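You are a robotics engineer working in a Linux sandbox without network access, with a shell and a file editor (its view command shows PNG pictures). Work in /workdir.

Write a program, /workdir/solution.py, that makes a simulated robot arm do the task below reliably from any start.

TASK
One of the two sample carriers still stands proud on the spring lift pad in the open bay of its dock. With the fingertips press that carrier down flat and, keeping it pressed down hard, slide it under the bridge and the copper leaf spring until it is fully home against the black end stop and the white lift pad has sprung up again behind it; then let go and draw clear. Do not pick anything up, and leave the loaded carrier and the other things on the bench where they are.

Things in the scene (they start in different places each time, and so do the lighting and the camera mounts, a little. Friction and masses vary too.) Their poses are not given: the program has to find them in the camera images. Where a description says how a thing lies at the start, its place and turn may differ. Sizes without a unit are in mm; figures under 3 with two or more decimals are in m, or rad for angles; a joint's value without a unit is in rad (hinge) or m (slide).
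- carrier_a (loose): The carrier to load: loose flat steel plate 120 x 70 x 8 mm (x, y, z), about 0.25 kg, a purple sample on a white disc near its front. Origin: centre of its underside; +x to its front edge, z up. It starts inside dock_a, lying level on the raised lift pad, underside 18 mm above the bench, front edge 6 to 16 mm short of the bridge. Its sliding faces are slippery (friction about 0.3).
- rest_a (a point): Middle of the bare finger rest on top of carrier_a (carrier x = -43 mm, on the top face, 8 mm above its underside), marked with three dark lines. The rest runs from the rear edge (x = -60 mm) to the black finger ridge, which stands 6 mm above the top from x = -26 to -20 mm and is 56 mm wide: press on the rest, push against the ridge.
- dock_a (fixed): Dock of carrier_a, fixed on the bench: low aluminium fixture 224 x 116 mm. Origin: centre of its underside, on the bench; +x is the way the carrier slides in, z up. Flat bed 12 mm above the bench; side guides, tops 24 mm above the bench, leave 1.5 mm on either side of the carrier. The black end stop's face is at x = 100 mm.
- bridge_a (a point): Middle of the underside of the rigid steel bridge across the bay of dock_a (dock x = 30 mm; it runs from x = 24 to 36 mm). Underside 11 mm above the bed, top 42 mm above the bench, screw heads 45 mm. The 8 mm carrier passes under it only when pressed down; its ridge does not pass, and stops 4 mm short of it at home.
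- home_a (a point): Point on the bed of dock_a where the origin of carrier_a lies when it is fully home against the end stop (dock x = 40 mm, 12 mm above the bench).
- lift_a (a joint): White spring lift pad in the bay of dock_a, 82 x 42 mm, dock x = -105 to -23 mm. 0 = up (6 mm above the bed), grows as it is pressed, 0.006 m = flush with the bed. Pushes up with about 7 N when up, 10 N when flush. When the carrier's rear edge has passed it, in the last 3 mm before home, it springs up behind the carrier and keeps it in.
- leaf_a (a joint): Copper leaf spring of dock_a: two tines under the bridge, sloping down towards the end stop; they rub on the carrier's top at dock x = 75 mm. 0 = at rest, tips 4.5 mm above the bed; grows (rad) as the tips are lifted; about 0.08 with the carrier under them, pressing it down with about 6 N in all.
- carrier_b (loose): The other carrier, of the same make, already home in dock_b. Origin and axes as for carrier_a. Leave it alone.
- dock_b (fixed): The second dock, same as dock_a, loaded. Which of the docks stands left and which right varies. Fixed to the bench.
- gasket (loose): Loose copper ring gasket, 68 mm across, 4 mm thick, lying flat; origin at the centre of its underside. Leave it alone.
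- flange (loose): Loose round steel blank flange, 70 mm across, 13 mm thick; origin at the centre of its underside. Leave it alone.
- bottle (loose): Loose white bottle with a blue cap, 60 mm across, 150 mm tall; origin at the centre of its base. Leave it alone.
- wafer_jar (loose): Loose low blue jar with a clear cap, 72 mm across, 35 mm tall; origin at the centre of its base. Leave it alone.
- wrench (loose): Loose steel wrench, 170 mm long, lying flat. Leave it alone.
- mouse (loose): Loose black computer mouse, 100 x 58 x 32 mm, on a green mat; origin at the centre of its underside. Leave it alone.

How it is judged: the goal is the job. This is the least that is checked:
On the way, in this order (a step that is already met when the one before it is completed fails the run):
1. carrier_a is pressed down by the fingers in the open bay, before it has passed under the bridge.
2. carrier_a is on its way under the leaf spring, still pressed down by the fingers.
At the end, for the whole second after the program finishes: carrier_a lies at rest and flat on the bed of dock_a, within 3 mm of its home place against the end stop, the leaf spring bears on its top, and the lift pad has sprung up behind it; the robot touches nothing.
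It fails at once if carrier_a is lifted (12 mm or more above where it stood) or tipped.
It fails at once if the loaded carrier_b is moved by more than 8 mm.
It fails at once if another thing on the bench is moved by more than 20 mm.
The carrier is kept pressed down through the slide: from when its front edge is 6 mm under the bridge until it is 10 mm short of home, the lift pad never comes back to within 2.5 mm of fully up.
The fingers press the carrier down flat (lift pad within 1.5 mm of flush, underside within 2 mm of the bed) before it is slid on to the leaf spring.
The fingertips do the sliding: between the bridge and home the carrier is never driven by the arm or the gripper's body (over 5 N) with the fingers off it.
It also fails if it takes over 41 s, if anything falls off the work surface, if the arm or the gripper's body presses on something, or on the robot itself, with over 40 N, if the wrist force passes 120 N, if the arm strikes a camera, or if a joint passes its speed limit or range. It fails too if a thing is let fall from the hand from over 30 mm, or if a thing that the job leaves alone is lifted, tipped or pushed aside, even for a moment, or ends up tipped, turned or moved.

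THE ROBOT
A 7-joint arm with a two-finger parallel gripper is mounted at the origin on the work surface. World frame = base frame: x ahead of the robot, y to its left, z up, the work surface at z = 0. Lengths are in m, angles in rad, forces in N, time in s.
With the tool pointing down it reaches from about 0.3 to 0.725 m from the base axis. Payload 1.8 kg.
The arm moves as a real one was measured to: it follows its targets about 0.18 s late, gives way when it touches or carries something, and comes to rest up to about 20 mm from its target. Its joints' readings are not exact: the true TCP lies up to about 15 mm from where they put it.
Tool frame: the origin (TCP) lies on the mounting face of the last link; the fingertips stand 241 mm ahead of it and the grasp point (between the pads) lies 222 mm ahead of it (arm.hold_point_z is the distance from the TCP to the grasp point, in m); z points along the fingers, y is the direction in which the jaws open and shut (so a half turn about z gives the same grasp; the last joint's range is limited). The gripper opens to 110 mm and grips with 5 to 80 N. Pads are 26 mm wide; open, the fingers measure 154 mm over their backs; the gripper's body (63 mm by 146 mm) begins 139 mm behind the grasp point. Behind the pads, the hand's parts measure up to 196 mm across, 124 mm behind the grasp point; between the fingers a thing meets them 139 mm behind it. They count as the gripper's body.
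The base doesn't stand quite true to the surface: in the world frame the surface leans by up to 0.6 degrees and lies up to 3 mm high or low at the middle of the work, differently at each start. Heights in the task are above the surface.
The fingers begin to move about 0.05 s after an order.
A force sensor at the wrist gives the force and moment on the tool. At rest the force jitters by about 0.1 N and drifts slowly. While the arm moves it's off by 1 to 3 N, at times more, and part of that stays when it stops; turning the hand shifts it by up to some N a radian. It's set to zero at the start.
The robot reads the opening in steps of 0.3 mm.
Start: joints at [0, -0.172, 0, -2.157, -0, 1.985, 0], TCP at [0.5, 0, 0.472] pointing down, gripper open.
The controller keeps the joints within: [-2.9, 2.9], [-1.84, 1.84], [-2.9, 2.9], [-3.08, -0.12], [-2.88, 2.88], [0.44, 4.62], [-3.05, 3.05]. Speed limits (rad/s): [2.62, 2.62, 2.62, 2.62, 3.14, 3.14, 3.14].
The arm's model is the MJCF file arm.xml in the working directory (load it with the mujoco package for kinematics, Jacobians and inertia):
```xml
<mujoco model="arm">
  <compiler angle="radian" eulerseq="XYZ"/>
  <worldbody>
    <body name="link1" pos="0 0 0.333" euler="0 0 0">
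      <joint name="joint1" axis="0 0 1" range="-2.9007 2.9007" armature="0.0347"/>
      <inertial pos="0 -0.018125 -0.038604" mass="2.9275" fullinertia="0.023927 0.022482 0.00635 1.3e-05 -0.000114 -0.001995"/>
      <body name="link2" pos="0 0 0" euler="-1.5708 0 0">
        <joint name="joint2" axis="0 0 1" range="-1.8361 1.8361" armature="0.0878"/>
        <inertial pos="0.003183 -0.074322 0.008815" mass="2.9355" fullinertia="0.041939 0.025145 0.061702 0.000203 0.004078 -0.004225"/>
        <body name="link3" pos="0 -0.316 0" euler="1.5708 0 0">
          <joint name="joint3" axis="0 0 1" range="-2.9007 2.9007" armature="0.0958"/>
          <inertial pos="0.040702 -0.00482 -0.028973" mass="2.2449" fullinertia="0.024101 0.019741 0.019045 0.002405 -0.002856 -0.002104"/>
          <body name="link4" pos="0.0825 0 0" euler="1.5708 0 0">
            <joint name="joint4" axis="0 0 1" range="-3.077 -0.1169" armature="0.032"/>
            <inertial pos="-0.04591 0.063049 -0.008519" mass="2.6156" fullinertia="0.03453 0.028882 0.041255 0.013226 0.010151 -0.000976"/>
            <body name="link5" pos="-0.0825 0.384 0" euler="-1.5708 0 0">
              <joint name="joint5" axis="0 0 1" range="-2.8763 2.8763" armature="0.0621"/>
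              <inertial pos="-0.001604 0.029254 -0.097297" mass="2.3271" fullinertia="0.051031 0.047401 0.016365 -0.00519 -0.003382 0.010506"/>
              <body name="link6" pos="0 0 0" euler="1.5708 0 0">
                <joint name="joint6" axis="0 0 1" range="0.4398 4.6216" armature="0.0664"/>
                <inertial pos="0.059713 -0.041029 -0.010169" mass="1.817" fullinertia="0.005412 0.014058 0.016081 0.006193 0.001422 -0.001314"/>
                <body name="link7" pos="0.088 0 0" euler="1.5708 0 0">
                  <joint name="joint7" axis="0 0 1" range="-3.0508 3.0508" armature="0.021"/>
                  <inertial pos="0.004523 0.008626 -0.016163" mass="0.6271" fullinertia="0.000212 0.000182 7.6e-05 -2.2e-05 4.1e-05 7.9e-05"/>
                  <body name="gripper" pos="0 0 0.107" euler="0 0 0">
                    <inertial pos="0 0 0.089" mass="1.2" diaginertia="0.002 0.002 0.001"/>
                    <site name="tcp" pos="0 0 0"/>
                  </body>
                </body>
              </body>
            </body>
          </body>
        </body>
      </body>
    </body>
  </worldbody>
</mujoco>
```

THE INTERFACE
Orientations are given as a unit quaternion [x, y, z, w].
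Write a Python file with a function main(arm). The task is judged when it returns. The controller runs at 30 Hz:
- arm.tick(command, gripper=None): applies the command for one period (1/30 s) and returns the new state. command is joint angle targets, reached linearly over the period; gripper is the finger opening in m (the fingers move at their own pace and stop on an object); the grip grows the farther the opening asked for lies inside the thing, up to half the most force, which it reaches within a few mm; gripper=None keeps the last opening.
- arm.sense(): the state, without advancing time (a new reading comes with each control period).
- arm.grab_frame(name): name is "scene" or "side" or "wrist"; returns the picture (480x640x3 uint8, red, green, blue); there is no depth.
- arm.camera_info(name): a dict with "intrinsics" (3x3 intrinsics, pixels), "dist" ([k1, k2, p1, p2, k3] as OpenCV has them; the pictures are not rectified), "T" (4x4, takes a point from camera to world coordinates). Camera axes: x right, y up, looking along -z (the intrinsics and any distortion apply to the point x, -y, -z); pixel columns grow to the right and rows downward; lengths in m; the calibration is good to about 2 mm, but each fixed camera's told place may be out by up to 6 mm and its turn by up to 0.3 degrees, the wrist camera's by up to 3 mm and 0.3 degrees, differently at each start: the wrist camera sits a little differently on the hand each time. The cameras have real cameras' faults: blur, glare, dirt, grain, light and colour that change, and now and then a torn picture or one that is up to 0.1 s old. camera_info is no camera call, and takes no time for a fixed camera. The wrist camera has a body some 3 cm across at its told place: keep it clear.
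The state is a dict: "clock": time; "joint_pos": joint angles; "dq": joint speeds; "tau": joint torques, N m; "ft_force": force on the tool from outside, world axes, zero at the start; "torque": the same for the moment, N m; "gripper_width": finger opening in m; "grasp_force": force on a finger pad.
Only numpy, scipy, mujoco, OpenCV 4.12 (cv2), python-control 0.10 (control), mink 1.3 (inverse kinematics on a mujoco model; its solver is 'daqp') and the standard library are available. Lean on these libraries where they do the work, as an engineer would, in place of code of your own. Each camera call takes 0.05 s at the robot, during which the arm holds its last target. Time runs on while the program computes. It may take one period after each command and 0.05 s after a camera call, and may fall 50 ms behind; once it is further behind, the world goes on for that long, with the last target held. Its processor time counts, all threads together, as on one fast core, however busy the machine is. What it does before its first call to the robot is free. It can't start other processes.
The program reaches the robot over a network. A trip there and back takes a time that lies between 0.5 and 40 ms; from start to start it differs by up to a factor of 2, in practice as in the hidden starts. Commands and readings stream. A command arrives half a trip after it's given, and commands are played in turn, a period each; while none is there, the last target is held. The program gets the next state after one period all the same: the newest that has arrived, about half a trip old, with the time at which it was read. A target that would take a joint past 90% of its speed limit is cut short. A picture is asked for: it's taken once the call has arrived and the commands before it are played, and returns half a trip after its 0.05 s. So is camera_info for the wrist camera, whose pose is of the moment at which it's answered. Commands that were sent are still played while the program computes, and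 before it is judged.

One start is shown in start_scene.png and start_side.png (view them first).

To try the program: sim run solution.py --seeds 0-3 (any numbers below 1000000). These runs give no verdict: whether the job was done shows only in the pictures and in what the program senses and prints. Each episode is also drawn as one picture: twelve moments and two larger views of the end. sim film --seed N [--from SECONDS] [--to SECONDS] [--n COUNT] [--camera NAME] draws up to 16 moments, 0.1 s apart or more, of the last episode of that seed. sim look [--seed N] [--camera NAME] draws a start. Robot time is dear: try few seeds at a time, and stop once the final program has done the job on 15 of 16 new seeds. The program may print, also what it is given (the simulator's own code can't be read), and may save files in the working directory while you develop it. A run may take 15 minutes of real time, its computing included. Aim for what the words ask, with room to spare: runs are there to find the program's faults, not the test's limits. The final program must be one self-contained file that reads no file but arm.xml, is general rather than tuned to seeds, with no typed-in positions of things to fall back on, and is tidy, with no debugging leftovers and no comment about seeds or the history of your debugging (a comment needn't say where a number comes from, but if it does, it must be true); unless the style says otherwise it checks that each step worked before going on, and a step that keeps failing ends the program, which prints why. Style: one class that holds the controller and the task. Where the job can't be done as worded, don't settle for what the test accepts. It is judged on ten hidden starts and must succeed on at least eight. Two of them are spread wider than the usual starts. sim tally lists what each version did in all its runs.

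View /workdir/start_scene.png

View /workdir/start_side.png

```bash
cd /workdir; ls -la; sim --help; cat arm.xml | head -5; nproc; python -V
```

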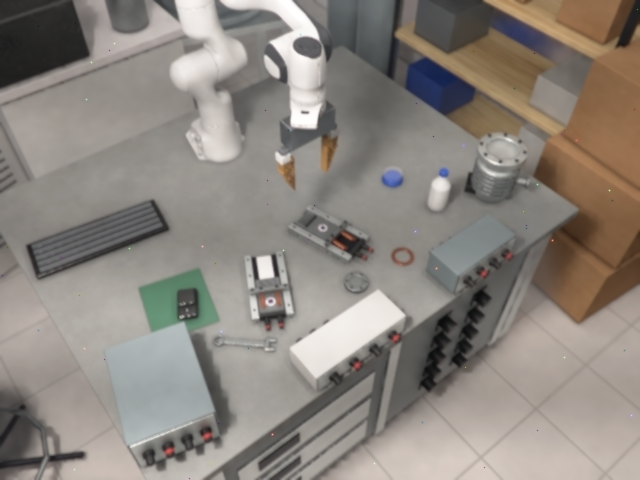

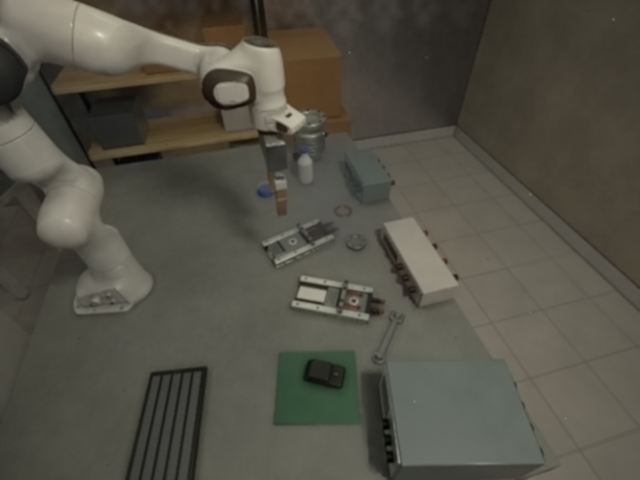

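```text
total 596
drwxr-xr-x  3 agent agent   4096 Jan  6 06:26 .
drwxr-xr-x 23 root  root    4096 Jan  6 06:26 ..
-rw-r--r--  1 agent agent   2516 Jan  1  1970 arm.xml
drwxr-xr-x  2 agent agent   4096 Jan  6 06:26 pics
-rw-r--r--  1 agent agent 312977 Jan  1  1970 start_scene.png
-rw-r--r--  1 agent agent 274955 Jan  1  1970 start_side.png
usage: sim [-h] {run,look,film,tally} ...

positional arguments:
  {run,look,film,tally}

options:
  -h, --help            show this help message and exit
<mujoco model="arm">
  <compiler angle="radian" eulerseq="XYZ"/>
  <worldbody>
    <body name="link1" pos="0 0 0.333" euler="0 0 0">
      <joint name="joint1" axis="0 0 1" range="-2.9007 2.9007" armature="0.0347"/>
4
Python 3.13.15
```

```bash
cd /workdir; for c in run look film tally; do sim $c --help; done; ls pics; sim look --seed 0 --camera wrist; sim look --seed 1
```

```text
usage: sim run [-h] [--seeds SEEDS] [--film] program

positional arguments:
  program

options:
  -h, --help     show this help message and exit
  --seeds SEEDS
  --film
usage: sim look [-h] [--seed SEED] [--camera CAMERA]

options:
  -h, --help       show this help message and exit
  --seed SEED
  --camera CAMERA
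usage: sim film [-h] [--seed SEED] [--from START] [--to STOP] [--n N]
                [--camera CAMERA]

options:
  -h, --help       show this help message and exit
  --seed SEED
  --from START
  --to STOP
  --n N
  --camera CAMERA
usage: sim tally [-h] [program]

positional arguments:
  program

options:
  -h, --help  show this help message and exit
picture: /workdir/pics/look_1.png
picture: /workdir/pics/look_2.png
```

View /workdir/pics/look_1.png

View /workdir/pics/look_2.png

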